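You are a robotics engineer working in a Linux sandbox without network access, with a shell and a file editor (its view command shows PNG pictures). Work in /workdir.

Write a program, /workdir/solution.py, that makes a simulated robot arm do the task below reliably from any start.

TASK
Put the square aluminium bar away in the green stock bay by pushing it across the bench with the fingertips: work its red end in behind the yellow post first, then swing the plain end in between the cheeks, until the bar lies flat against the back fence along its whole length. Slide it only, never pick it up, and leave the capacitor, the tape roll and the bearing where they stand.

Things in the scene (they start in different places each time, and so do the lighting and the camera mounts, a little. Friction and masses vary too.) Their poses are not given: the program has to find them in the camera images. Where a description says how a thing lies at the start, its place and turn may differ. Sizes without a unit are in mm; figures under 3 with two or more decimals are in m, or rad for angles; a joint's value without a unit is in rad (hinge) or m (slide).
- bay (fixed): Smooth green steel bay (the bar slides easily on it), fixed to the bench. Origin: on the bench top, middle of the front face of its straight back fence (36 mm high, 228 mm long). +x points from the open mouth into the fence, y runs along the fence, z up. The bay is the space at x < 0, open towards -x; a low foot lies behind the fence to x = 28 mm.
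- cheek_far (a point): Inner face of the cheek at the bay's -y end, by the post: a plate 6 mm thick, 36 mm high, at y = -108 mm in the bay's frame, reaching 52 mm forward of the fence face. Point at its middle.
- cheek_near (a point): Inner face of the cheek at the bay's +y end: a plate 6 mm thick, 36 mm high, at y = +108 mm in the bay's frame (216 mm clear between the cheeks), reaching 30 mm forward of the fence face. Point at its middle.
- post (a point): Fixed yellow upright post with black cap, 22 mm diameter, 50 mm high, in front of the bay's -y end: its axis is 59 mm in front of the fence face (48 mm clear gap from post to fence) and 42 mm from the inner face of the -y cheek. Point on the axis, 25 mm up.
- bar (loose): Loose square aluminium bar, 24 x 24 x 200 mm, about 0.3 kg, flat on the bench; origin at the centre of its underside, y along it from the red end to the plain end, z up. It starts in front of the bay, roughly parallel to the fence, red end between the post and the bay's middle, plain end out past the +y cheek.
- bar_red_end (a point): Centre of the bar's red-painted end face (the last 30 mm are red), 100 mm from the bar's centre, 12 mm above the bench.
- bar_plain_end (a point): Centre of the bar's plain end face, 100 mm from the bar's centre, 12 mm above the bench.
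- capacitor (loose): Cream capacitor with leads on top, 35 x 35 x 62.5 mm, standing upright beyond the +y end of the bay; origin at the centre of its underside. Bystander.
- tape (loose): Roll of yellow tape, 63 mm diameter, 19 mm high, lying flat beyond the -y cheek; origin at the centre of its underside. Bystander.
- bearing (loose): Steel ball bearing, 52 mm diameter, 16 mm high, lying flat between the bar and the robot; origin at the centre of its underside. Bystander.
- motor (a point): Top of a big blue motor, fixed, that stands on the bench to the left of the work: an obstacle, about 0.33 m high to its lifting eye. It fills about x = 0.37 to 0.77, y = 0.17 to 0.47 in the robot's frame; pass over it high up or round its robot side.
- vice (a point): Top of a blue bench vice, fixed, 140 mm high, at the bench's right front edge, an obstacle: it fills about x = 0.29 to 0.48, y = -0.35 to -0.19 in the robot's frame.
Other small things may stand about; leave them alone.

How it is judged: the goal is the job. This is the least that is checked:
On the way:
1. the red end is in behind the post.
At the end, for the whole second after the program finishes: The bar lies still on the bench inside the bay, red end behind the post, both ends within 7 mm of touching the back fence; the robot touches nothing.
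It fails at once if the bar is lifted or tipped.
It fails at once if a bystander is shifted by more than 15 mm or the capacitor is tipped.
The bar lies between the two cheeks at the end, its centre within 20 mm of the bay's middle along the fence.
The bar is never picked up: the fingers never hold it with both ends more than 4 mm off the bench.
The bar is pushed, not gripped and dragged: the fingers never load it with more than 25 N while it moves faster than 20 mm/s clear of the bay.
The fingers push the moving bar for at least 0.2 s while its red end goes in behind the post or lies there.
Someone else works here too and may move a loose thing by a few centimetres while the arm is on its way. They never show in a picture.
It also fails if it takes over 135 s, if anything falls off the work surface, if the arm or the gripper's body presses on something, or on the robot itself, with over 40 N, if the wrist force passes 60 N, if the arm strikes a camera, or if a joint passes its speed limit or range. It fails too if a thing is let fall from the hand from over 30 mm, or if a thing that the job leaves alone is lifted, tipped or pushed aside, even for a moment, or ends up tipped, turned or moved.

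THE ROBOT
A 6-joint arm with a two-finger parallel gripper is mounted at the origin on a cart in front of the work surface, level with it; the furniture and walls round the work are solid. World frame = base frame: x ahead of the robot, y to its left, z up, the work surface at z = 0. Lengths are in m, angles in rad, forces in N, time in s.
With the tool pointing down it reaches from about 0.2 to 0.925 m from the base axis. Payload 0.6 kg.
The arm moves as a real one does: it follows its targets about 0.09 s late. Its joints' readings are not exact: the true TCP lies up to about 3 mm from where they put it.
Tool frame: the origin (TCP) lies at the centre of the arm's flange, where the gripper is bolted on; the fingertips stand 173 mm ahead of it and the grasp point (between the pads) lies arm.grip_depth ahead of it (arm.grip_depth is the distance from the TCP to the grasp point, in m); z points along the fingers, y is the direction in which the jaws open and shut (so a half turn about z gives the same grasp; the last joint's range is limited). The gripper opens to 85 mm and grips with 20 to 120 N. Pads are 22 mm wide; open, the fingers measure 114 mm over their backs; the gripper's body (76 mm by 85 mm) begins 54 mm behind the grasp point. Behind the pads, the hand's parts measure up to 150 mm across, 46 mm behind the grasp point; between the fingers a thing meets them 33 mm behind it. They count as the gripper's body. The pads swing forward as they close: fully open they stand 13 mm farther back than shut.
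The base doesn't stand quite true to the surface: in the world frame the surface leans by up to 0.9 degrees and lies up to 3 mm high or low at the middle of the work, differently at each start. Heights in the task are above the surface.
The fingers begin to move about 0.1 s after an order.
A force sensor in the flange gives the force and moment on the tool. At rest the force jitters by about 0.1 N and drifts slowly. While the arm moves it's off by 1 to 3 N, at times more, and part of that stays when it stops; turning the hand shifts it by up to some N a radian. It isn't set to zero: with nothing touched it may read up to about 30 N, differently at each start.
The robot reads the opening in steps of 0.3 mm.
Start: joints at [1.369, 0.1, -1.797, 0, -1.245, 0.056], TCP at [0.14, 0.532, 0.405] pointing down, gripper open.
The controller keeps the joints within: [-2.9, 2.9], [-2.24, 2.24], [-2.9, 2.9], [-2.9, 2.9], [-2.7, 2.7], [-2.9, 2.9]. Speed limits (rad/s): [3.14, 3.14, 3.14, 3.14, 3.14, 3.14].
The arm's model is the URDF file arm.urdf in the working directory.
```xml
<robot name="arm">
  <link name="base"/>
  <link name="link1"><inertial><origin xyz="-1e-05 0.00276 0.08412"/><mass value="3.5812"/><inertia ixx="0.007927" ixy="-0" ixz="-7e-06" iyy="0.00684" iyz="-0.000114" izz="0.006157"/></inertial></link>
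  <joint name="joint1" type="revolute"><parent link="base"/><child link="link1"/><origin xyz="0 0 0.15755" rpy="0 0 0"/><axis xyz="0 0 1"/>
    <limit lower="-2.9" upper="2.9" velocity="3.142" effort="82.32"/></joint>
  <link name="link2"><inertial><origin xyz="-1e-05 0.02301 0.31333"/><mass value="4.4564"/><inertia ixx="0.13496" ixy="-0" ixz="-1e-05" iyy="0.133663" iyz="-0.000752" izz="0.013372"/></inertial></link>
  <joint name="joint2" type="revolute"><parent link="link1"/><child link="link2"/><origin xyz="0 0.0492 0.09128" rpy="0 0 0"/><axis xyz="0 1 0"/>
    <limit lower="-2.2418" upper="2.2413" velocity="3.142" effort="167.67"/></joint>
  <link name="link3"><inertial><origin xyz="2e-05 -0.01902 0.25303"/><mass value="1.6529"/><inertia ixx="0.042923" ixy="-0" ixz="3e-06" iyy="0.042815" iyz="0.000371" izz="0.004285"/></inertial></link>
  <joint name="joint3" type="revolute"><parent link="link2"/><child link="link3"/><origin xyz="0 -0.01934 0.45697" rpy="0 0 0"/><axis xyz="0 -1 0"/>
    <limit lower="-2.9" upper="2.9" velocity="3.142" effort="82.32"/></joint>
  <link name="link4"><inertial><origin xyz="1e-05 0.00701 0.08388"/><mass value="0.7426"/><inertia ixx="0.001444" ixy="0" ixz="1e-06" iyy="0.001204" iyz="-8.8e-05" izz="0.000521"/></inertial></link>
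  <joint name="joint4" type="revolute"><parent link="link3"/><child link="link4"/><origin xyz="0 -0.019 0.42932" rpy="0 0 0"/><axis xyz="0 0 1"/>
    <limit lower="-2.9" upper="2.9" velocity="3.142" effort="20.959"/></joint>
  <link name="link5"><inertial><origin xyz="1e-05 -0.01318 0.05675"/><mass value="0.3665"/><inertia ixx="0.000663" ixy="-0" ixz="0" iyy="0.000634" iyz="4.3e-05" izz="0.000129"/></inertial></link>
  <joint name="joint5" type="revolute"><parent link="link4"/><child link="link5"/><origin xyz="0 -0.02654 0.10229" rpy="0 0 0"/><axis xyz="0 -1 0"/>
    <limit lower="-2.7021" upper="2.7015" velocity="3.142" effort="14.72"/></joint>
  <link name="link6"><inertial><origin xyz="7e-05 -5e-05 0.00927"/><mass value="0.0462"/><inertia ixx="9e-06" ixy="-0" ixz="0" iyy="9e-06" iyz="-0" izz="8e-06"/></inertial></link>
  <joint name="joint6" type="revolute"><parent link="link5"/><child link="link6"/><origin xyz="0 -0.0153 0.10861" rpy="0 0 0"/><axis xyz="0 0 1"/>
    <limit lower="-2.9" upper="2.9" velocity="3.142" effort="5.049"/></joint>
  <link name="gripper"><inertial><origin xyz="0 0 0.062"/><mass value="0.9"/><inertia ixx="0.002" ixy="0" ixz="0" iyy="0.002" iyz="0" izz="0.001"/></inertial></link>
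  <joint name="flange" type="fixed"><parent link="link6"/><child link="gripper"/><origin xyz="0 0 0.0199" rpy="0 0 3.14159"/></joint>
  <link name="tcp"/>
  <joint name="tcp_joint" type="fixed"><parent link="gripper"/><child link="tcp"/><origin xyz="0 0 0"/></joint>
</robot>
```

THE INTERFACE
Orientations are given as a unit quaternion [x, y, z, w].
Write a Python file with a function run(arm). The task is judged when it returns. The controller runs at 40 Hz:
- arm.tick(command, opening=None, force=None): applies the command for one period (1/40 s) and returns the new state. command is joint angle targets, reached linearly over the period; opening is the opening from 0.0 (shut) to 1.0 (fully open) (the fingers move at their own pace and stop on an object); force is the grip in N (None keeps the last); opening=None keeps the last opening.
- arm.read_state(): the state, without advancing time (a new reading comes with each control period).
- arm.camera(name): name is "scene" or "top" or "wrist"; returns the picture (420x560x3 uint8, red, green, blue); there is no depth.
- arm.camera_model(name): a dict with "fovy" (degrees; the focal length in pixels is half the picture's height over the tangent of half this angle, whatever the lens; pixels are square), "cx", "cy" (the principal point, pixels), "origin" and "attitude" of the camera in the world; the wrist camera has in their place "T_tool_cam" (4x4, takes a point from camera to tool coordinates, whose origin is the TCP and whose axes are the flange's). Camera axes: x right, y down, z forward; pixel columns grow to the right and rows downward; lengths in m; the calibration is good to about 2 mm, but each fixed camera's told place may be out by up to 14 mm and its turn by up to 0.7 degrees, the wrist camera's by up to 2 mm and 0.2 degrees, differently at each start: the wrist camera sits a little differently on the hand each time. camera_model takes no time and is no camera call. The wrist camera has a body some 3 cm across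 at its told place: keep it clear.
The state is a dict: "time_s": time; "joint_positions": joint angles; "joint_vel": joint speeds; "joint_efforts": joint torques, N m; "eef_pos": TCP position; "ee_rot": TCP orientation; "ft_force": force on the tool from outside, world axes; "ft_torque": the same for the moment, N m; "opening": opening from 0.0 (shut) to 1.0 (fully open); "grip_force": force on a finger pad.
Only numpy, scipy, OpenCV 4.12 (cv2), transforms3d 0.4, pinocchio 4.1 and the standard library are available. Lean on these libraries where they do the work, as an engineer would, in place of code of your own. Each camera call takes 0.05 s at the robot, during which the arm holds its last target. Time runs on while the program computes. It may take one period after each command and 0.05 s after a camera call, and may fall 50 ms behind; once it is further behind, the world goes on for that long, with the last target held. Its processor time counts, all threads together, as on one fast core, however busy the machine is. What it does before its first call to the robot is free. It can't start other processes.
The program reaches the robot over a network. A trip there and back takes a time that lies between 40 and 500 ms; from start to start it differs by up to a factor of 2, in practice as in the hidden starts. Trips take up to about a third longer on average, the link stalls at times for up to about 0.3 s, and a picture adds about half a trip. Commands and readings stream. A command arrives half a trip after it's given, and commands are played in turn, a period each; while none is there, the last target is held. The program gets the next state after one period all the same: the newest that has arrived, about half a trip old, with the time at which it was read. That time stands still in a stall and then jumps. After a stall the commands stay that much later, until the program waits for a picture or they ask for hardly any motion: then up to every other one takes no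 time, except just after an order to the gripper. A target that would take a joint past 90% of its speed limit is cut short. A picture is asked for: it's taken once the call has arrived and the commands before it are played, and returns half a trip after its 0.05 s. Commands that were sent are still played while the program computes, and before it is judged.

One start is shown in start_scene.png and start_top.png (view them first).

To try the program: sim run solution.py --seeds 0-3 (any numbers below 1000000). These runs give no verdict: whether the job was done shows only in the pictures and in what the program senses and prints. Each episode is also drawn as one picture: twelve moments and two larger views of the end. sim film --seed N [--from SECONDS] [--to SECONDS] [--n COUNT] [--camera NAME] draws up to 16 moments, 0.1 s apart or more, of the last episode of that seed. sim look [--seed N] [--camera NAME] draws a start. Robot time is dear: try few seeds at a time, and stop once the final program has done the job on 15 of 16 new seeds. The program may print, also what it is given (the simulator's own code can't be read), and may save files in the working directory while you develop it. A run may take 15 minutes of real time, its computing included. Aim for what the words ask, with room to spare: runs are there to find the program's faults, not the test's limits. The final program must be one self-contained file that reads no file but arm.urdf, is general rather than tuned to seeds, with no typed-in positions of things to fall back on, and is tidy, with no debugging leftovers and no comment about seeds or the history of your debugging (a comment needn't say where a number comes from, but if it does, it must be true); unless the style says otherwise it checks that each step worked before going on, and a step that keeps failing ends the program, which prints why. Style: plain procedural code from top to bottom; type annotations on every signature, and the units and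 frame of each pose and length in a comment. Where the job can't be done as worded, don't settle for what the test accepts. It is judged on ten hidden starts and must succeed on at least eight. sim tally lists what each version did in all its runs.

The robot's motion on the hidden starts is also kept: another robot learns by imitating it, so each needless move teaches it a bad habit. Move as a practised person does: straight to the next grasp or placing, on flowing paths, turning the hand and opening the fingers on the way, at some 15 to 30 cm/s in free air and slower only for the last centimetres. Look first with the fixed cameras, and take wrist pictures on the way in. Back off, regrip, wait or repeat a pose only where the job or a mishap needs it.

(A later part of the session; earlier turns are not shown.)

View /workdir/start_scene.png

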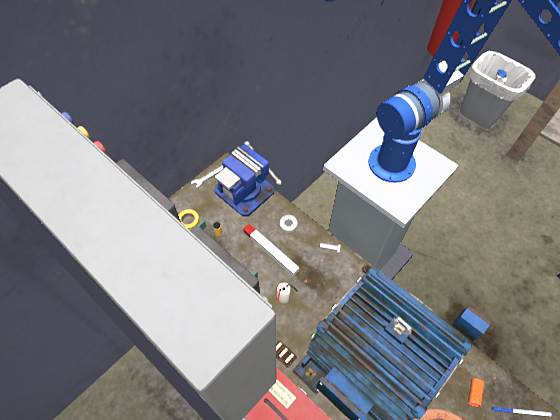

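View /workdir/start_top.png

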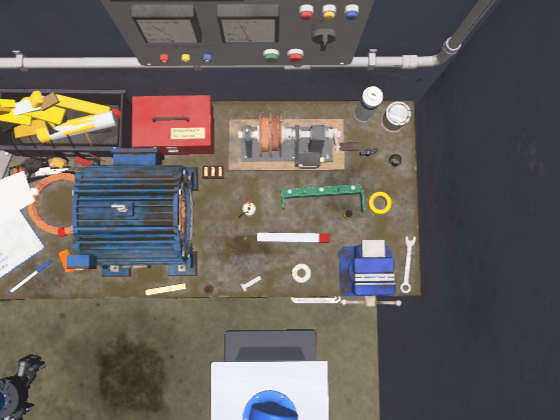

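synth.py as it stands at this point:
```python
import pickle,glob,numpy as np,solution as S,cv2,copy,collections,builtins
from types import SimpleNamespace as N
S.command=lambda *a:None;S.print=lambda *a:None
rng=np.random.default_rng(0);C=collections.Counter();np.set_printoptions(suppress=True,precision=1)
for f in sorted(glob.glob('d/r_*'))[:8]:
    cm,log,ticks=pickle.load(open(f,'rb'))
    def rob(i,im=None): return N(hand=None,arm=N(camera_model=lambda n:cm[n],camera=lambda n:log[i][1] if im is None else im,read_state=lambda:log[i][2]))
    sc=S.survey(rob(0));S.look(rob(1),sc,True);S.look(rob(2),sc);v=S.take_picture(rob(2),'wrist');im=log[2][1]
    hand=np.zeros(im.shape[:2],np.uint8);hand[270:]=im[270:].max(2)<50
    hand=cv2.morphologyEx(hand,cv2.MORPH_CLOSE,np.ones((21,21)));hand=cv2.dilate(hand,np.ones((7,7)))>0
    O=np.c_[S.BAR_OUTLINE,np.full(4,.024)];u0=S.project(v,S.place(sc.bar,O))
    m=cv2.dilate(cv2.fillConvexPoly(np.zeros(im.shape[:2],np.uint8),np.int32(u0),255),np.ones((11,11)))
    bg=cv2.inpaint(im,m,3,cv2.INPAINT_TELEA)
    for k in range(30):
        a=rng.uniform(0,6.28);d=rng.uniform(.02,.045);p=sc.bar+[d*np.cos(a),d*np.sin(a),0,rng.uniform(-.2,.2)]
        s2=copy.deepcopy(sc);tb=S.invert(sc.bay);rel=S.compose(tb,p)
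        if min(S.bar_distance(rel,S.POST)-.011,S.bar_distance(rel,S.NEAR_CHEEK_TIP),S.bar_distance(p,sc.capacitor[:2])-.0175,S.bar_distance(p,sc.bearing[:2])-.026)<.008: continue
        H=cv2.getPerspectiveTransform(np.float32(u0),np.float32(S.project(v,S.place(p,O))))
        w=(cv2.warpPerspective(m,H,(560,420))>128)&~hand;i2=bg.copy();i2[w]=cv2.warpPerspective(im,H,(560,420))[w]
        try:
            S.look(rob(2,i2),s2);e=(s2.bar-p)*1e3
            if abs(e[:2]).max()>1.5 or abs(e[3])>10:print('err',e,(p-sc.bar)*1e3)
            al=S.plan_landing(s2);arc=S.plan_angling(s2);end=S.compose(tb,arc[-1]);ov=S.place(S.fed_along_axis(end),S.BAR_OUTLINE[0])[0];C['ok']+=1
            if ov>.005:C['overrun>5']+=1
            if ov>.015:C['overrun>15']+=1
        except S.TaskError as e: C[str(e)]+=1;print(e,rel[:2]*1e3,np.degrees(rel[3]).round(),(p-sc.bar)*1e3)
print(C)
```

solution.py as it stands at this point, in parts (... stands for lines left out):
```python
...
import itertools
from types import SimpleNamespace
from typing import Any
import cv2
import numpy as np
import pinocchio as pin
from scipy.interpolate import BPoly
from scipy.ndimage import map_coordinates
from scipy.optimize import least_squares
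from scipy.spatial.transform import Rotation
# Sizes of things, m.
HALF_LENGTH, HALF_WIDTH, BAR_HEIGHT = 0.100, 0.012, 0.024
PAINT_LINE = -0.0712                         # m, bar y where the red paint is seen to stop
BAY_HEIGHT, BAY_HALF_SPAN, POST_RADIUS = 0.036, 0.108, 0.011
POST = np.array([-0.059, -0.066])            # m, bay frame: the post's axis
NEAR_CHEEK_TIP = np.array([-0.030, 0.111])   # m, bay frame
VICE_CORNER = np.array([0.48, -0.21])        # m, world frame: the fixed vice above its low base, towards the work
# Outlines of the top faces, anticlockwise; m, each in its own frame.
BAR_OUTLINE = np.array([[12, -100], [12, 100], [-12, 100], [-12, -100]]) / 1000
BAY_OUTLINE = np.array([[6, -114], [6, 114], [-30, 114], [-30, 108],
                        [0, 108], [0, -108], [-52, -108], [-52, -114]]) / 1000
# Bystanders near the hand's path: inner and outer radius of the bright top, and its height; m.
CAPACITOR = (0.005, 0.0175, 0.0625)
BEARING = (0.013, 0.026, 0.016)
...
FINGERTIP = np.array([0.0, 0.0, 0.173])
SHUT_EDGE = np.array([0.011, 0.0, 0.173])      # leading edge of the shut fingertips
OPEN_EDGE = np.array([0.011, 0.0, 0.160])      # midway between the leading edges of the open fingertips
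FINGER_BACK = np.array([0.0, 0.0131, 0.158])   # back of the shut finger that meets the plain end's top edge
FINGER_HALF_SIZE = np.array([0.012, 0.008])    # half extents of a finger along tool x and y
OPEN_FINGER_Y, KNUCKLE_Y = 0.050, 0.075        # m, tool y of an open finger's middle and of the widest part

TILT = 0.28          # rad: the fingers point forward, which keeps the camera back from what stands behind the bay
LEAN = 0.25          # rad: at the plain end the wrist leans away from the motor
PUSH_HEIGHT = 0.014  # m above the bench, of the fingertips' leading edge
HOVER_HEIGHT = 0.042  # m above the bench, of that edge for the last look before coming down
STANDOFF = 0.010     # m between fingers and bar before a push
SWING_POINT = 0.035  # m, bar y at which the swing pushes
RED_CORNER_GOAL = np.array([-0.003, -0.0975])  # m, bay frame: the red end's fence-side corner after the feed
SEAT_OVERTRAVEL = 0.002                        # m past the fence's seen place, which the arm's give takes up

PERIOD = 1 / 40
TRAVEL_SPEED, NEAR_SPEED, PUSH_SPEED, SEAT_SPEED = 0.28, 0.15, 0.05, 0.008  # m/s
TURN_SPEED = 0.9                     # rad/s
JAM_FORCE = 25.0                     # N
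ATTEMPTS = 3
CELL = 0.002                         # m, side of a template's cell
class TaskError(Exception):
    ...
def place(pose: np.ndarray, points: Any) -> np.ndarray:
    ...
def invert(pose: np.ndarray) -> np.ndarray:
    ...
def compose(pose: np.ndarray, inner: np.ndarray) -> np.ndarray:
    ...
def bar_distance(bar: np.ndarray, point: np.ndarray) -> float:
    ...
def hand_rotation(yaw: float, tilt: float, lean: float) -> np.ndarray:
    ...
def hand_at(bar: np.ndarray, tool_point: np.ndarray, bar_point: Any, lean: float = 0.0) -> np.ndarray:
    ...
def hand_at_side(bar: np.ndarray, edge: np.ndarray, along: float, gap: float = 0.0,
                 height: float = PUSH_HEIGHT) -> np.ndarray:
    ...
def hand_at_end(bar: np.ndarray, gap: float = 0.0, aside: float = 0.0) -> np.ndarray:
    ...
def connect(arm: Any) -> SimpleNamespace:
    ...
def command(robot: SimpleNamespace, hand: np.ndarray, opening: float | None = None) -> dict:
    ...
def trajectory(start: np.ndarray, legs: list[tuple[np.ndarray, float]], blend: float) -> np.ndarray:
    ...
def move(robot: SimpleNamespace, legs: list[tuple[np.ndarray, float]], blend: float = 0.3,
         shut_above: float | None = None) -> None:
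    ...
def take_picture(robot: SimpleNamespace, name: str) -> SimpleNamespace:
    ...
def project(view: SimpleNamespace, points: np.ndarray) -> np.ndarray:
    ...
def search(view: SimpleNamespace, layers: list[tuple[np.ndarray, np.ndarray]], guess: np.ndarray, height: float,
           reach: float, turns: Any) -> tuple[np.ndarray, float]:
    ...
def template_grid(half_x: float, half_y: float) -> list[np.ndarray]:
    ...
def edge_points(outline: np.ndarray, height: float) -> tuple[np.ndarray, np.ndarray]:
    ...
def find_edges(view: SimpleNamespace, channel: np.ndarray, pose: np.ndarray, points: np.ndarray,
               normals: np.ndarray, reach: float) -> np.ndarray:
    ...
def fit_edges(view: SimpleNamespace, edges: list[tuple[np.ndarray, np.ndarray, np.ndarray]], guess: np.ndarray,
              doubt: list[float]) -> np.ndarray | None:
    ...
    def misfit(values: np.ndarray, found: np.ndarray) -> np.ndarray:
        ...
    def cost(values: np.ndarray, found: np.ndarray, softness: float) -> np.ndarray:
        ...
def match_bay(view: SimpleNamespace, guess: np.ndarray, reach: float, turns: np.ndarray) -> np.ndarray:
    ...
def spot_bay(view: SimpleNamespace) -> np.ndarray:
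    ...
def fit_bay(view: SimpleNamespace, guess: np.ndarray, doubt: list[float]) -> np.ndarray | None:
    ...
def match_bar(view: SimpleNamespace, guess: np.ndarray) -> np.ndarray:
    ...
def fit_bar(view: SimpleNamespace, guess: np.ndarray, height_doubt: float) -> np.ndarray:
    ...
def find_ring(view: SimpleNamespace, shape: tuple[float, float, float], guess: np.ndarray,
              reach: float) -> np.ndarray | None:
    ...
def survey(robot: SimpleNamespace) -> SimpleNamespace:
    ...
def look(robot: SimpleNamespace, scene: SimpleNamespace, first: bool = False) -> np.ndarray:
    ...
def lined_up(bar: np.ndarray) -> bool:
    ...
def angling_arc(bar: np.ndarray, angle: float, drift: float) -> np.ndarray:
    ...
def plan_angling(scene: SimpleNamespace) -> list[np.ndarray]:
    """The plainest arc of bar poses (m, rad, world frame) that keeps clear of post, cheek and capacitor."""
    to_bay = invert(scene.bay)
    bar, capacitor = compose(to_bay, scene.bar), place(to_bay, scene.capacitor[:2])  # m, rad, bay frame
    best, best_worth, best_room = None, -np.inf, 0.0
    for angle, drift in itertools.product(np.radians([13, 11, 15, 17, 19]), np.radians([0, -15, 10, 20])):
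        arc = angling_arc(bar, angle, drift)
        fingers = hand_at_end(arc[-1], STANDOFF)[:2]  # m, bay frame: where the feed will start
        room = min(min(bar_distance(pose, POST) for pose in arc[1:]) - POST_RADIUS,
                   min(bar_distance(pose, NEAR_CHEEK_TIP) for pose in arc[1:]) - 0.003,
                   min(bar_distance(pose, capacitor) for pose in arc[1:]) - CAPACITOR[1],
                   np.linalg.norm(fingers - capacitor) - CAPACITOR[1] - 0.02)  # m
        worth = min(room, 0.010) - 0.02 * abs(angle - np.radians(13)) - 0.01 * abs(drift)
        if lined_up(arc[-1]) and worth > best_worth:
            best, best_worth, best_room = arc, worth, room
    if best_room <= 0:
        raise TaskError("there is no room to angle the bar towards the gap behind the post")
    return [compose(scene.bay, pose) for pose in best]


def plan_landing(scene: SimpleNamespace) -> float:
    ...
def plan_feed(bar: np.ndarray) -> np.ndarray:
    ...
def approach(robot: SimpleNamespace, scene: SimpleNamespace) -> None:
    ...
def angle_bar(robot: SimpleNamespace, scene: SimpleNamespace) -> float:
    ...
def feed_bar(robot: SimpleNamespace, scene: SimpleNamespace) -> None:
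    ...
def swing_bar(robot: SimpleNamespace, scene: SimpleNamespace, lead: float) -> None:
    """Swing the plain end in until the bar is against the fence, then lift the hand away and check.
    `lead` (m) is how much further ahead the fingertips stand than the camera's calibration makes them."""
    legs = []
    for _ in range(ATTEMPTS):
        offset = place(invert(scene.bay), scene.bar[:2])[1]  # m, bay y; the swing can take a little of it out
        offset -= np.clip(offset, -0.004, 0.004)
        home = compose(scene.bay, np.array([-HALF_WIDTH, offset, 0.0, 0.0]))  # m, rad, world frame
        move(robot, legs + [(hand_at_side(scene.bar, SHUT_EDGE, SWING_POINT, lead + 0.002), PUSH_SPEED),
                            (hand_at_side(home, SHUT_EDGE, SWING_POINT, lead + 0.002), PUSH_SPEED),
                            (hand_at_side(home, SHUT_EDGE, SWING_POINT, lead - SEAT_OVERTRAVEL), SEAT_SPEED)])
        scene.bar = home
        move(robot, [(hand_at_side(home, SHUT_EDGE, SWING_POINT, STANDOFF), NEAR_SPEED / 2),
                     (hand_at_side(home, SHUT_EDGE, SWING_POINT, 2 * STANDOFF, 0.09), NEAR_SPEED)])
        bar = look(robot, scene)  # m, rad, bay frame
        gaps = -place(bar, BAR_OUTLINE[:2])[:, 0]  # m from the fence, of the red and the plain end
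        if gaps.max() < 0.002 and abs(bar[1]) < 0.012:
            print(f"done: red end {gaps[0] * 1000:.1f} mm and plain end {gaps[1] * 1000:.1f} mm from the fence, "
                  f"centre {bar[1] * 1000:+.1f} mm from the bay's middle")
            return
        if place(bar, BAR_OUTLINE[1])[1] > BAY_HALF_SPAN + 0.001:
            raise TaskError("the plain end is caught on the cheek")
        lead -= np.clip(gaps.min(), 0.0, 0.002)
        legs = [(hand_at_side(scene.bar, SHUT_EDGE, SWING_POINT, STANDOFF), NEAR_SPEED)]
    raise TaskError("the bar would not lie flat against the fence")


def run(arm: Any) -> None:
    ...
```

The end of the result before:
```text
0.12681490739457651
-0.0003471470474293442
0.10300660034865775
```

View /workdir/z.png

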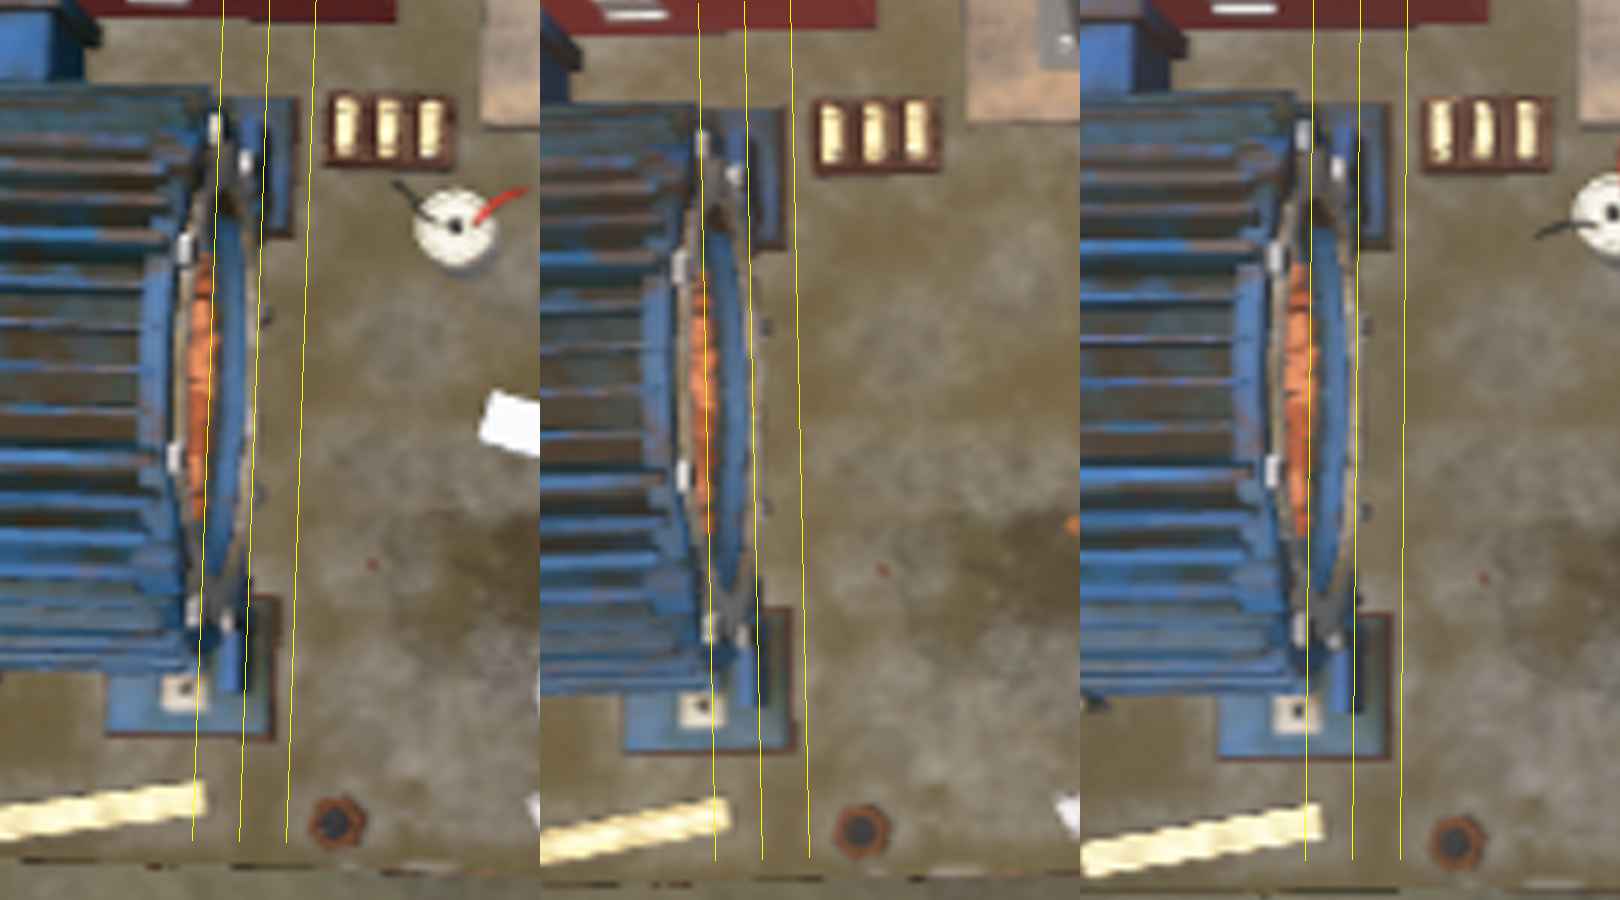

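```bash
cd /workdir; python - <<'E'
s=open('/workdir/solution.py').read()
def rep(a,b):
    global s
    assert a in s,a
    s=s.replace(a,b)
rep("LEAN = 0.25          # rad: at the plain end the wrist leans away from the motor\n","LEAN = 0.30          # rad: at the plain end the wrist leans away from the motor\nLEANT_REACH = 0.04   # m that hand and wrist then stand out past the fingertips, forward or towards the motor\n")
rep("# Outlines of","MOTOR_FACE = 0.205                           # m, world y of the fixed motor's end towards the work\n# Outlines of")
rep("- CAPACITOR[1] - 0.02)  # m","- CAPACITOR[1] - LEANT_REACH / 2,\n                   MOTOR_FACE - place(scene.bay, fingers)[1] - LEANT_REACH)  # m")
rep("fingertips, forward or towards the motor","fingertips towards the motor")
rep("LEANT_REACH / 2","2 * FINGER_HALF_SIZE[0]")
rep("clear of post, cheek and capacitor","clear of post, cheek, capacitor and motor")
rep("-0.0975])","-0.0980])")
rep('''        if gaps.max() < 0.002 and abs(bar[1]) < 0.012:
''','''        if gaps.max() < 0.002 and abs(bar[1]) < BAY_HALF_SPAN - HALF_LENGTH + 0.002:
''')
open('/workdir/solution.py','w').write(s)
E
sed -i 's/S.fed_along_axis/S.plan_feed/' synth.py; python synth.py; cat solution.py; awk 'length>120' solution.py
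```

```text
there is no room to angle the bar towards the gap behind the post [-69.1  69.7] -17.0 [  37.   -16.1    0.  -198.9]
there is no room to angle the bar towards the gap behind the post [-71.1  81. ] -16.0 [  39.6  -19.6    0.  -194.1]
there is no room to angle the bar towards the gap behind the post [-80.2 116. ] -15.0 [  37.5   16.5    0.  -173.3]
err [ 2.6  9.7 -0.2  0.4] [ -42.3    4.2    0.  -165.6]
there is no room to angle the bar towards the gap behind the post [-72.8  82. ] -14.0 [  27.3  -11.6    0.  -134.1]
there is no room to angle the bar towards the gap behind the post [-66.6  64.8] -17.0 [  30.2  -29.7    0.  -180.7]
there is no room to angle the bar towards the gap behind the post [-65.9  63.7] -12.0 [ 30.7 -30.8   0.  -95.3]
there is no room for the fingers in front of the bar [-114.9   46. ] 15.0 [-15.9 -30.3   0.   51.4]
there is no room for the fingers in front of the bar [-97.9  46.9] 17.0 [  1.  -32.1   0.   83.5]
there is no room for the fingers in front of the bar [-119.4   44.6] 14.0 [-20.6 -31.    0.   34.5]
err [ 1.3  8.1 -0.2  0.4] [ -39.9    7.     0.  -130.7]
there is no room to angle the bar towards the gap behind the post [-56.   84.2] 1.0 [  37.4  -14.3    0.  -151.1]
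Counter({'ok': 224, 'there is no room to angle the bar towards the gap behind the post': 7, 'there is no room for the fingers in front of the bar': 3})
"""Push the aluminium bar into the stock bay with the fingertips.

Three pushes, each checked with the wrist camera:
  1. angle: both open fingertips push the bar's side until its red end points into the gap behind the post;
  2. feed:  the shut fingers push the plain end, so that the red end slides in behind the post;
  3. swing: the shut fingers push the bar's side until it lies against the fence.

Lengths are in m, angles in rad, forces in N and times in s. Frames: world (the robot's base), tool, bay and
bar, as in the task; the bar's +x is its side towards the fence. Poses are arrays:
  pose  [x, y, z, yaw]              a frame within its parent frame
  hand  [x, y, z, yaw, tilt, lean]  the middle of the shut fingertips, and the hand's turn (see hand_rotation)
"""
import itertools
from types import SimpleNamespace
from typing import Any

import cv2
import numpy as np
import pinocchio as pin
from scipy.interpolate import BPoly
from scipy.ndimage import map_coordinates
from scipy.optimize import least_squares
from scipy.spatial.transform import Rotation

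# Sizes of things, m.
HALF_LENGTH, HALF_WIDTH, BAR_HEIGHT = 0.100, 0.012, 0.024
PAINT_LINE = -0.0712                         # m, bar y where the red paint is seen to stop
BAY_HEIGHT, BAY_HALF_SPAN, POST_RADIUS = 0.036, 0.108, 0.011
POST = np.array([-0.059, -0.066])            # m, bay frame: the post's axis
NEAR_CHEEK_TIP = np.array([-0.030, 0.111])   # m, bay frame
VICE_CORNER = np.array([0.48, -0.21])        # m, world frame: the fixed vice above its low base, towards the work
MOTOR_FACE = 0.205                           # m, world y of the fixed motor's end towards the work
# Outlines of the top faces, anticlockwise; m, each in its own frame.
BAR_OUTLINE = np.array([[12, -100], [12, 100], [-12, 100], [-12, -100]]) / 1000
BAY_OUTLINE = np.array([[6, -114], [6, 114], [-30, 114], [-30, 108],
                        [0, 108], [0, -108], [-52, -108], [-52, -114]]) / 1000
# Bystanders near the hand's path: inner and outer radius of the bright top, and its height; m.
CAPACITOR = (0.005, 0.0175, 0.0625)
BEARING = (0.013, 0.026, 0.016)

# Points of the hand; m, tool frame.
FINGERTIP = np.array([0.0, 0.0, 0.173])
SHUT_EDGE = np.array([0.011, 0.0, 0.173])      # leading edge of the shut fingertips
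OPEN_EDGE = np.array([0.011, 0.0, 0.160])      # midway between the leading edges of the open fingertips
FINGER_BACK = np.array([0.0, 0.0131, 0.158])   # back of the shut finger that meets the plain end's top edge
FINGER_HALF_SIZE = np.array([0.012, 0.008])    # half extents of a finger along tool x and y
OPEN_FINGER_Y, KNUCKLE_Y = 0.050, 0.075        # m, tool y of an open finger's middle and of the widest part

TILT = 0.28          # rad: the fingers point forward, which keeps the camera back from what stands behind the bay
LEAN = 0.30          # rad: at the plain end the wrist leans away from the motor
LEANT_REACH = 0.04   # m that hand and wrist then stand out past the fingertips towards the motor
PUSH_HEIGHT = 0.014  # m above the bench, of the fingertips' leading edge
HOVER_HEIGHT = 0.042  # m above the bench, of that edge for the last look before coming down
STANDOFF = 0.010     # m between fingers and bar before a push
SWING_POINT = 0.035  # m, bar y at which the swing pushes
RED_CORNER_GOAL = np.array([-0.003, -0.0980])  # m, bay frame: the red end's fence-side corner after the feed
SEAT_OVERTRAVEL = 0.002                        # m past the fence's seen place, which the arm's give takes up

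PERIOD = 1 / 40
TRAVEL_SPEED, NEAR_SPEED, PUSH_SPEED, SEAT_SPEED = 0.28, 0.15, 0.05, 0.008  # m/s
TURN_SPEED = 0.9                     # rad/s
JAM_FORCE = 25.0                     # N
ATTEMPTS = 3
CELL = 0.002                         # m, side of a template's cell


class TaskError(Exception):
    """A step has failed for good."""


# ---------------------------------------------------------------- geometry

def place(pose: np.ndarray, points: Any) -> np.ndarray:
    """Take points (m, xy or xyz, in the frame `pose`) to that pose's parent frame."""
    points = np.asarray(points, float)
    size = points.shape[-1]
    cos, sin = np.cos(pose[3]), np.sin(pose[3])
    return points @ np.array([[cos, sin, 0], [-sin, cos, 0], [0, 0, 1]])[:size, :size] + pose[:size]


def invert(pose: np.ndarray) -> np.ndarray:
    """Pose of the parent frame within the frame `pose` (m, rad)."""
    return np.r_[place(np.array([0, 0, 0, -pose[3]]), -pose[:3]), -pose[3]]


def compose(pose: np.ndarray, inner: np.ndarray) -> np.ndarray:
    """Take a pose or hand pose (m, rad, in the frame `pose`) to that pose's parent frame."""
    return np.r_[place(pose, inner[:3]), pose[3] + inner[3], inner[4:]]


def bar_distance(bar: np.ndarray, point: np.ndarray) -> float:
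    """Distance (m) along the bench from the bar's outline to a point (m, xy, in the frame the bar is given in)."""
    outside = np.abs(place(invert(bar), point)) - [HALF_WIDTH, HALF_LENGTH]
    return float(np.linalg.norm(np.maximum(outside, 0)))


def hand_rotation(yaw: float, tilt: float, lean: float) -> np.ndarray:
    """Tool axes for fingers that point down, tilted towards +x and leant towards +y, then turned by yaw (rad)."""
    return Rotation.from_euler("ZXY", [yaw, lean, -tilt]).as_matrix() @ np.diag([1.0, -1.0, -1.0])


def hand_at(bar: np.ndarray, tool_point: np.ndarray, bar_point: Any, lean: float = 0.0) -> np.ndarray:
    """Hand pose, square to the bar and in the frame the bar is given in, that puts
    tool_point (m, tool frame) on bar_point (m, bar frame)."""
    tip = np.asarray(bar_point) - hand_rotation(0.0, TILT, lean) @ (tool_point - FINGERTIP)
    return compose(bar, np.r_[tip, 0.0, TILT, lean])


def hand_at_side(bar: np.ndarray, edge: np.ndarray, along: float, gap: float = 0.0,
                 height: float = PUSH_HEIGHT) -> np.ndarray:
    """Hand pose with the fingertip edge (m, tool frame) `gap` off the bar's front side, at `along` (m, bar y)."""
    return hand_at(bar, edge, [-HALF_WIDTH - gap, along, height])


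def hand_at_end(bar: np.ndarray, gap: float = 0.0, aside: float = 0.0) -> np.ndarray:
    """Hand pose with the shut fingers' back `gap` (m) off the plain end, and `aside` (m) in front of the bar's axis."""
    return hand_at(bar, FINGER_BACK, [-aside, HALF_LENGTH + gap, BAR_HEIGHT], LEAN)


# ---------------------------------------------------------------- motion

def connect(arm: Any) -> SimpleNamespace:
    """The arm with its model and its last targets: joints (rad) and hand (m, rad, world frame)."""
    model = pin.buildModelFromUrdf("arm.urdf")
    state = arm.read_state()
    axes = Rotation.from_quat(state["ee_rot"]).as_matrix()
    yaw, lean, pitch = Rotation.from_matrix(axes @ np.diag([1.0, -1.0, -1.0])).as_euler("ZXY")
    return SimpleNamespace(arm=arm, model=model, data=model.createData(), tcp=model.getFrameId("tcp"),
                           joints=np.array(state["joint_positions"]),
                           hand=np.r_[state["eef_pos"] + axes @ FINGERTIP, yaw, -pitch, lean])


def command(robot: SimpleNamespace, hand: np.ndarray, opening: float | None = None) -> dict:
    """Command a hand pose (m, rad, world frame) close to the last one for one period; returns the state."""
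    axes = hand_rotation(*hand[3:])
    target = pin.SE3(axes, hand[:3] - axes @ FINGERTIP)
    joints = robot.joints.copy()
    for _ in range(20):
        pin.framesForwardKinematics(robot.model, robot.data, joints)
        error = pin.log6(robot.data.oMf[robot.tcp].actInv(target)).vector
        if np.linalg.norm(error) < 1e-6:
            break
        joints += np.linalg.solve(pin.computeFrameJacobian(robot.model, robot.data, joints, robot.tcp), error)
    else:
        raise TaskError("the hand cannot reach its next pose")
    if np.any(joints < robot.model.lowerPositionLimit) or np.any(joints > robot.model.upperPositionLimit):
        raise TaskError("the next pose is outside a joint's range")
    robot.joints, robot.hand = joints, hand
    return robot.arm.tick(joints, opening)


def trajectory(start: np.ndarray, legs: list[tuple[np.ndarray, float]], blend: float) -> np.ndarray:
    """Hand poses (m, rad, world frame), one per period, through legs of (hand pose, speed in m/s).
    Start, stop and corners are rounded over `blend` (s)."""
    poses = np.array([start] + [hand for hand, _ in legs])
    steps = np.diff(poses, axis=0)
    durations = np.maximum(np.linalg.norm(steps[:, :3], axis=1) / [speed for _, speed in legs],
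                           np.linalg.norm(steps[:, 3:], axis=1) / TURN_SPEED)
    knots = np.r_[0.0, np.cumsum(durations + 1e-6)]
    window = np.hanning(round(blend / PERIOD) + 2)[1:-1]
    times = np.arange(-blend, knots[-1] + blend + PERIOD, PERIOD)
    return np.column_stack([np.convolve(np.interp(times, knots, column), window / window.sum(), "valid")
                            for column in poses.T])


def move(robot: SimpleNamespace, legs: list[tuple[np.ndarray, float]], blend: float = 0.3,
         shut_above: float | None = None) -> None:
    """Go through legs of (hand pose in the world frame, speed in m/s) in one motion.
    The fingers shut once their tips are above `shut_above` (m, world z). On a jam the hand gives way and stops."""
    path = trajectory(robot.hand, legs, blend)
    rest_force = robot.arm.read_state()["ft_force"]
    for index, hand in enumerate(path):
        state = command(robot, hand, 0.0 if shut_above is not None and hand[2] > shut_above else None)
        force = np.linalg.norm(state["ft_force"] - rest_force)
        if force > JAM_FORCE:
            for earlier in path[max(index - round(1.0 / PERIOD), 0):index][::-1]:
                command(robot, earlier)
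            raise TaskError(f"the hand met a force of {force:.0f} N")


# ---------------------------------------------------------------- vision

def take_picture(robot: SimpleNamespace, name: str) -> SimpleNamespace:
    """A picture's colour channels, the 3x4 matrix that takes world points (m) to its pixels,
    and the number of rows from its top in which the hand hides nothing."""
    lens = robot.arm.camera_model(name)
    if name == "wrist":
        for _ in range(4):  # the arm trails its targets
            command(robot, robot.hand)
    image = robot.arm.camera(name)
    focal = image.shape[0] / 2 / np.tan(np.radians(lens["fovy"]) / 2)
    intrinsics = np.array([[focal, 0, lens["cx"]], [0, focal, lens["cy"]], [0, 0, 1]])
    if name == "wrist":
        state = robot.arm.read_state()
        camera = pin.XYZQUATToSE3(np.r_[state["eef_pos"], state["ee_rot"]]).homogeneous @ lens["T_tool_cam"]
        tip = intrinsics @ np.linalg.solve(lens["T_tool_cam"], np.r_[SHUT_EDGE, 1.0])[:3]
        clear_rows = tip[1] / tip[2]
    else:
        camera = pin.XYZQUATToSE3(np.r_[lens["origin"], lens["attitude"]]).homogeneous
        clear_rows = image.shape[0]
    red, green, blue = cv2.split(image.astype(np.float32))
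    return SimpleNamespace(matrix=intrinsics @ np.linalg.inv(camera)[:3], clear_rows=clear_rows,
                           red=red, green=green, blue=blue,
                           redness=np.maximum(red - green - 30, 0),
                           whiteness=np.minimum(np.minimum(red, green), blue))


def project(view: SimpleNamespace, points: np.ndarray) -> np.ndarray:
    """Pixels (column, row) of points (m, world frame)."""
    rays = points @ view.matrix[:, :3].T + view.matrix[:, 3]
    return rays[:, :2] / rays[:, 2:]


def search(view: SimpleNamespace, layers: list[tuple[np.ndarray, np.ndarray]], guess: np.ndarray, height: float,
           reach: float, turns: Any) -> tuple[np.ndarray, float]:
    """Match plan-view templates of a top face `height` (m) above the bench, given as (picture channel, template),
    within `reach` (m) and `turns` (rad) of `guess`. Returns the best pose (m, rad, world) and its correlation."""
    template = cv2.merge([layer for _, layer in layers])
    image = cv2.merge([channel for channel, _ in layers])
    margin = round(reach / CELL)
    size = np.array(template.shape[1::-1]) + 2 * margin
    corners = np.array([[0, 0], [1, 0], [1, 1], [0, 1]]) * (size - 1)
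    face = np.c_[(corners - (size - 1) / 2) * CELL, np.full(4, height)]
    best, best_score = guess, -1.0
    for turn in turns:
        frame = guess + [0, 0, 0, turn]
        warp = cv2.getPerspectiveTransform(np.float32(project(view, place(frame, face))), np.float32(corners))
        plan = cv2.warpPerspective(image, warp, tuple(size.tolist()), borderValue=cv2.mean(image))
        _, score, _, cell = cv2.minMaxLoc(cv2.matchTemplate(plan, template, cv2.TM_CCOEFF_NORMED))
        if score > best_score:
            best, best_score = compose(frame, np.r_[(np.array(cell) - margin) * CELL, 0, 0]), score
    return best, best_score


def template_grid(half_x: float, half_y: float) -> list[np.ndarray]:
    """x and y (m, the thing's own frame) of the cells of a template centred on its origin."""
    return np.meshgrid(*[np.arange(-round(half / CELL), round(half / CELL) + 1) * CELL for half in (half_x, half_y)])


def edge_points(outline: np.ndarray, height: float) -> tuple[np.ndarray, np.ndarray]:
    """Points (m) along an open anticlockwise chain of corners at `height` (m), and their outward normals."""
    points, normals = [], []
    for start, end in itertools.pairwise(outline):
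        length = np.linalg.norm(end - start)
        along = (end - start) / length
        for distance in np.linspace(0.0025, length - 0.0025, int(np.clip(length / 0.002, 4, 40))):
            points.append([*(start + distance * along), height])
            normals.append([along[1], -along[0], 0.0])
< truncated lines 262-344 >
...res of `guess`."""
    x, y = template_grid(HALF_WIDTH + 0.01, HALF_LENGTH + 0.01)
    body = (np.abs(x) < HALF_WIDTH + CELL / 2) & (np.abs(y) < HALF_LENGTH + CELL / 2)
    layers = [(view.whiteness, np.float32(body * np.where(y > PAINT_LINE, 1.0, -0.6))),
              (view.redness, np.float32(body & (y <= PAINT_LINE)))]
    bar, _ = search(view, layers, guess, BAR_HEIGHT, 0.07, np.arange(-0.48, 0.49, 0.08))
    bar, score = search(view, layers, bar, BAR_HEIGHT, 0.01, np.arange(-0.06, 0.061, 0.015))
    if score < 0.45:
        raise TaskError("the bar is not to be seen")
    return bar


def fit_bar(view: SimpleNamespace, guess: np.ndarray, height_doubt: float) -> np.ndarray:
    """Pose of the bar (m, rad, world frame) from the outline of its top face and the edge of the paint."""
    outline = edge_points(BAR_OUTLINE[[0, 1, 2, 3, 0]], BAR_HEIGHT)
    paint_line = edge_points(np.array([[-HALF_WIDTH, PAINT_LINE], [HALF_WIDTH, PAINT_LINE]]), BAR_HEIGHT)
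    bar = fit_edges(view, [(view.red + 0.7 * view.redness, *outline), (view.green, *paint_line)],
                    guess, [0.01, 0.01, height_doubt, 0.1])
    if bar is None:
        raise TaskError("the bar's edges are not clear in the wrist picture")
    return bar


def find_ring(view: SimpleNamespace, shape: tuple[float, float, float], guess: np.ndarray,
              reach: float) -> np.ndarray | None:
    """Pose (m, world frame) of a round bystander within `reach` (m) of `guess`, or None if it is not in view."""
    inner, outer, height = shape
    radius = np.hypot(*template_grid(outer + 0.008, outer + 0.008))
    pose, score = search(view, [(view.green, np.float32((radius > inner) & (radius < outer)))],
                         guess, height, reach, [0.0])
    return pose if score > 0.65 else None


def survey(robot: SimpleNamespace) -> SimpleNamespace:
    """Rough poses (m, rad, world frame) of the bay, the bar and the bystanders, from the top camera.
    The task puts the bar in front of the bay, the capacitor beyond its +y end and the bearing before the bar."""
    view = take_picture(robot, "top")
    bay = spot_bay(view)
    bar = match_bar(view, compose(bay, np.array([POST[0] - 0.05, BAY_HALF_SPAN - 0.03, 0, 0])))
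    capacitor = find_ring(view, CAPACITOR, compose(bay, np.array([0, BAY_HALF_SPAN + 0.08, 0, 0])), 0.07)
    bearing = find_ring(view, BEARING, compose(bar, np.array([-0.11, 0, 0, 0])), 0.09)
    if capacitor is None or bearing is None:
        raise TaskError("the capacitor or the bearing is not to be seen")
    return SimpleNamespace(bay=bay, bar=bar, capacitor=capacitor, bearing=bearing)


def look(robot: SimpleNamespace, scene: SimpleNamespace, first: bool = False) -> np.ndarray:
    """Update the scene from a wrist picture; returns the bar's pose (m, rad, bay frame).
    The first look also takes out the top camera's error and measures the bench's height."""
    view = take_picture(robot, "wrist")
    before = scene.bay  # m, rad, world frame
    if first:
        bay = fit_bay(view, match_bay(view, before, 0.05, np.arange(-0.09, 0.091, 0.015)), [0.01, 0.01, 0.005, 0.1])
        if bay is None:
            raise TaskError("the bay's edges are not clear in the wrist picture")
    else:
        bay = fit_bay(view, before, [0.001, 0.001, 0.0001, 0.001])
    scene.bay = before if bay is None else bay
    scene.bar, scene.capacitor, scene.bearing = (compose(scene.bay, compose(invert(before), pose))
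                                                 for pose in (scene.bar, scene.capacitor, scene.bearing))
    expected = scene.bar  # m, rad, world frame
    scene.bar = fit_bar(view, match_bar(view, expected), 0.005 if first else 0.0005)
    if (shift := np.linalg.norm(scene.bar[:2] - expected[:2])) > 0.01:
        print(f"the bar is {shift * 1000:.0f} mm from where it was expected")
    if (capacitor := find_ring(view, CAPACITOR, scene.capacitor, 0.05)) is not None:
        scene.capacitor = capacitor
    if (bearing := find_ring(view, BEARING, scene.bearing, 0.05)) is not None:
        scene.bearing = bearing
    return compose(invert(scene.bay), scene.bar)


# ---------------------------------------------------------------- planning

def lined_up(bar: np.ndarray) -> bool:
    """Whether the bar (m, rad, bay frame) can be fed: its red end heads behind the post, its side clears the cheek."""
    to_bar = invert(bar)
    post_gap = -place(to_bar, POST)[0] - HALF_WIDTH - POST_RADIUS  # m
    cheek_gap = place(to_bar, NEAR_CHEEK_TIP)[0] - HALF_WIDTH      # m
    return bool(post_gap > 0.004 and cheek_gap > 0.003 and bar[3] > 0.12)


def angling_arc(bar: np.ndarray, angle: float, drift: float) -> np.ndarray:
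    """Poses of the bar (m, rad, bay frame) along an arc that ends at `angle` (rad) to the fence, aimed at the red
    corner's goal. The bar moves at `drift` (rad) to its own normal, and turns no tighter than a push can make it."""
    shares = np.linspace(0, 1, 9)
    yaws = bar[3] + shares * (angle - bar[3])
    headings = (yaws[1:] + yaws[:-1]) / 2 + drift
    unit_arc = np.vstack([[0, 0], np.cumsum(np.c_[np.cos(headings), np.sin(headings)], axis=0) / len(headings)])
    normal = np.array([np.cos(angle), np.sin(angle)])
    length = ((RED_CORNER_GOAL - bar[:2]) @ normal - HALF_WIDTH) / (unit_arc[-1] @ normal)  # m
    length = max(length, 0.9 * HALF_LENGTH * abs(angle - bar[3]), 0.004)
    return np.c_[bar[:2] + length * unit_arc, np.full(len(yaws), bar[2]), yaws]


def plan_angling(scene: SimpleNamespace) -> list[np.ndarray]:
    """The plainest arc of bar poses (m, rad, world frame) that keeps clear of post, cheek, capacitor and motor."""
    to_bay = invert(scene.bay)
    bar, capacitor = compose(to_bay, scene.bar), place(to_bay, scene.capacitor[:2])  # m, rad, bay frame
    best, best_worth, best_room = None, -np.inf, 0.0
    for angle, drift in itertools.product(np.radians([13, 11, 15, 17, 19]), np.radians([0, -15, 10, 20])):
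        arc = angling_arc(bar, angle, drift)
        fingers = hand_at_end(arc[-1], STANDOFF)[:2]  # m, bay frame: where the feed will start
        room = min(min(bar_distance(pose, POST) for pose in arc[1:]) - POST_RADIUS,
                   min(bar_distance(pose, NEAR_CHEEK_TIP) for pose in arc[1:]) - 0.003,
                   min(bar_distance(pose, capacitor) for pose in arc[1:]) - CAPACITOR[1],
                   np.linalg.norm(fingers - capacitor) - CAPACITOR[1] - 2 * FINGER_HALF_SIZE[0],
                   MOTOR_FACE - place(scene.bay, fingers)[1] - LEANT_REACH)  # m
        worth = min(room, 0.010) - 0.02 * abs(angle - np.radians(13)) - 0.01 * abs(drift)
        if lined_up(arc[-1]) and worth > best_worth:
            best, best_worth, best_room = arc, worth, room
    if best_room <= 0:
        raise TaskError("there is no room to angle the bar towards the gap behind the post")
    return [compose(scene.bay, pose) for pose in best]


def plan_landing(scene: SimpleNamespace) -> float:
    """Where along the bar (m, bar y) the open hand comes down: near its middle, clear of bearing and vice."""
    bearing = place(invert(scene.bar), scene.bearing[:2])  # m, bar frame
    best, best_worth, best_room = 0.0, -np.inf, 0.0
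    for along in np.arange(-0.030, 0.0301, 0.005):
        fingers = np.array([[-HALF_WIDTH - STANDOFF - FINGER_HALF_SIZE[0], along + side * OPEN_FINGER_Y]
                            for side in (-1, 1)])  # m, bar frame
        outside = np.maximum(np.abs(fingers - bearing) - FINGER_HALF_SIZE, 0)
        knuckle = place(scene.bar, [-0.07, along - KNUCKLE_Y])  # m, world frame: the hand's corner nearest the vice
        room = min(np.linalg.norm(outside, axis=1).min() - BEARING[1], np.max(knuckle - VICE_CORNER))  # m
        worth = min(room, 0.012) - 0.05 * abs(along + 0.005)
        if worth > best_worth:
            best, best_worth, best_room = along, worth, room
    if best_room < 0.002:
        raise TaskError("there is no room for the fingers in front of the bar")
    return best


def plan_feed(bar: np.ndarray) -> np.ndarray:
    """The bar (m, rad, bay frame) once slid along its own axis until its red end is deep enough in the bay.
    A red end that meets the fence early slides along it, while the plain end is kept off the cheek."""
    travel = (place(bar, BAR_OUTLINE[0])[1] - RED_CORNER_GOAL[1]) / np.cos(bar[3])  # m
    fed = compose(bar, np.array([0, -travel, 0, 0]))
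    red_x, plain_x = place(fed, BAR_OUTLINE[:2])[:, 0]  # m, bay x of the two corners on the fence's side
    if red_x <= 0:
        return fed
    angle = np.arcsin(-min(plain_x, NEAR_CHEEK_TIP[0] - HALF_WIDTH) / (2 * HALF_LENGTH))
    return compose(np.array([0.0, RED_CORNER_GOAL[1], bar[2], angle]), np.r_[-BAR_OUTLINE[0], 0, 0])


# ---------------------------------------------------------------- the job

def approach(robot: SimpleNamespace, scene: SimpleNamespace) -> None:
    """Travel round the robot's side of the motor to above the bar, and come down to just over it, looking twice."""
    overview = hand_at(scene.bay, OPEN_EDGE, [-0.12, 0.04, 0.18])  # m, rad, world frame: sees bay and bar whole
    start = robot.hand
    bend = np.r_[0.26, overview[1], start[2], overview[3:]]  # m, rad, world: on the robot's side of the motor
    curve = BPoly(np.array([start, (start + bend) / 2, bend, overview])[:, None], [0, 1])
    move(robot, [(hand, TRAVEL_SPEED) for hand in curve(np.linspace(0, 1, 30)[1:])], blend=0.6)
    look(robot, scene, first=True)
    hover = hand_at_side(scene.bar, OPEN_EDGE, plan_landing(scene), STANDOFF, HOVER_HEIGHT)  # m, rad, world frame
    move(robot, [(hover, TRAVEL_SPEED)], blend=0.45)
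    look(robot, scene)


def angle_bar(robot: SimpleNamespace, scene: SimpleNamespace) -> float:
    """Push the bar's side with both open fingertips until it is lined up with the gap behind the post.
    Returns how much further ahead (m) the fingertips stand than the camera's calibration makes them."""
    along = plan_landing(scene)  # m, bar y
    legs = [(hand_at_side(scene.bar, OPEN_EDGE, along, STANDOFF, HOVER_HEIGHT), NEAR_SPEED),
            (hand_at_side(scene.bar, OPEN_EDGE, along, STANDOFF), NEAR_SPEED / 2)]
    for _ in range(ATTEMPTS):
        arc = plan_angling(scene)
        move(robot, legs + [(hand_at_side(pose, OPEN_EDGE, along), PUSH_SPEED) for pose in arc])
        scene.bar = arc[-1]
        bar = look(robot, scene)  # m, rad, bay frame
        if lined_up(bar):
            print(f"angled: {np.degrees(bar[3]):.1f} degrees to the fence")
            touching = hand_at_side(scene.bar, OPEN_EDGE, along)  # m, rad, world frame
            return float(np.clip(place(invert(robot.hand[:4]), touching[:2])[0], -0.003, 0.003))
        legs = [(hand_at_side(scene.bar, OPEN_EDGE, along, STANDOFF), PUSH_SPEED)]
    raise TaskError("the bar would not line up with the gap behind the post")


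def feed_bar(robot: SimpleNamespace, scene: SimpleNamespace) -> None:
    """Shut the fingers on the way round to the plain end, push the red end in behind the post,
    and come back round to the bar's side."""
    aside = HALF_WIDTH + STANDOFF + 0.014  # m in front of the bar's axis, where the fingers pass along it
    for _ in range(ATTEMPTS):
        fed = compose(scene.bay, plan_feed(compose(invert(scene.bay), scene.bar)))  # m, rad, world frame
        along = place(invert(scene.bar), robot.hand[:2])[1]  # m, bar y
        clear = hand_at_side(scene.bar, SHUT_EDGE, along, STANDOFF)  # m, rad, world frame: high enough to shut
        move(robot, [(clear, NEAR_SPEED / 2),
                     (hand_at_end(scene.bar, STANDOFF, aside), NEAR_SPEED),
                     (hand_at_end(scene.bar, STANDOFF), NEAR_SPEED / 1.5),
                     (hand_at_end(fed, 0.008), PUSH_SPEED),
                     (hand_at_end(fed), PUSH_SPEED / 2)], shut_above=clear[2] - 0.003)
        if robot.arm.read_state()["opening"] > 0.05:
            raise TaskError("the fingers did not shut")
        scene.bar = fed
        move(robot, [(hand_at_end(fed, STANDOFF), NEAR_SPEED / 2),
                     (hand_at_end(fed, STANDOFF, aside), NEAR_SPEED),
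                     (hand_at_side(fed, SHUT_EDGE, SWING_POINT, STANDOFF), NEAR_SPEED)])
        red_corner = place(look(robot, scene), BAR_OUTLINE[0])  # m, bay frame
        if red_corner[0] < POST[0] + POST_RADIUS + HALF_WIDTH:
            raise TaskError("the red end has missed the gap behind the post")
        if red_corner[1] + 2 * HALF_LENGTH < BAY_HALF_SPAN - 0.0015:
            print(f"fed: red end behind the post, {(red_corner[1] + BAY_HALF_SPAN) * 1000:.1f} mm from the far cheek")
            return
    raise TaskError("the bar would not go far enough in for its plain end to pass the cheek")


def swing_bar(robot: SimpleNamespace, scene: SimpleNamespace, lead: float) -> None:
    """Swing the plain end in until the bar is against the fence, then lift the hand away and check.
    `lead` (m) is how much further ahead the fingertips stand than the camera's calibration makes them."""
    legs = []
    for _ in range(ATTEMPTS):
        offset = place(invert(scene.bay), scene.bar[:2])[1]  # m, bay y; the swing can take a little of it out
        offset -= np.clip(offset, -0.004, 0.004)
        home = compose(scene.bay, np.array([-HALF_WIDTH, offset, 0.0, 0.0]))  # m, rad, world frame
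        move(robot, legs + [(hand_at_side(scene.bar, SHUT_EDGE, SWING_POINT, lead + 0.002), PUSH_SPEED),
                            (hand_at_side(home, SHUT_EDGE, SWING_POINT, lead + 0.002), PUSH_SPEED),
                            (hand_at_side(home, SHUT_EDGE, SWING_POINT, lead - SEAT_OVERTRAVEL), SEAT_SPEED)])
        scene.bar = home
        move(robot, [(hand_at_side(home, SHUT_EDGE, SWING_POINT, STANDOFF), NEAR_SPEED / 2),
                     (hand_at_side(home, SHUT_EDGE, SWING_POINT, 2 * STANDOFF, 0.09), NEAR_SPEED)])
        bar = look(robot, scene)  # m, rad, bay frame
        gaps = -place(bar, BAR_OUTLINE[:2])[:, 0]  # m from the fence, of the red and the plain end
        if gaps.max() < 0.002 and abs(bar[1]) < BAY_HALF_SPAN - HALF_LENGTH + 0.002:
            print(f"done: red end {gaps[0] * 1000:.1f} mm and plain end {gaps[1] * 1000:.1f} mm from the fence, "
                  f"centre {bar[1] * 1000:+.1f} mm from the bay's middle")
            return
        if place(bar, BAR_OUTLINE[1])[1] > BAY_HALF_SPAN + 0.001:
            raise TaskError("the plain end is caught on the cheek")
        lead -= np.clip(gaps.min(), 0.0, 0.002)
        legs = [(hand_at_side(scene.bar, SHUT_EDGE, SWING_POINT, STANDOFF), NEAR_SPEED)]
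    raise TaskError("the bar would not lie flat against the fence")


def run(arm: Any) -> None:
    """Do the job, or print why it was given up."""
    cv2.setNumThreads(1)
    robot = connect(arm)
    try:
        scene = survey(robot)
        approach(robot, scene)
        lead = angle_bar(robot, scene)
        feed_bar(robot, scene)
        swing_bar(robot, scene, lead)
    except TaskError as error:
        print(f"stopped: {error}")
```

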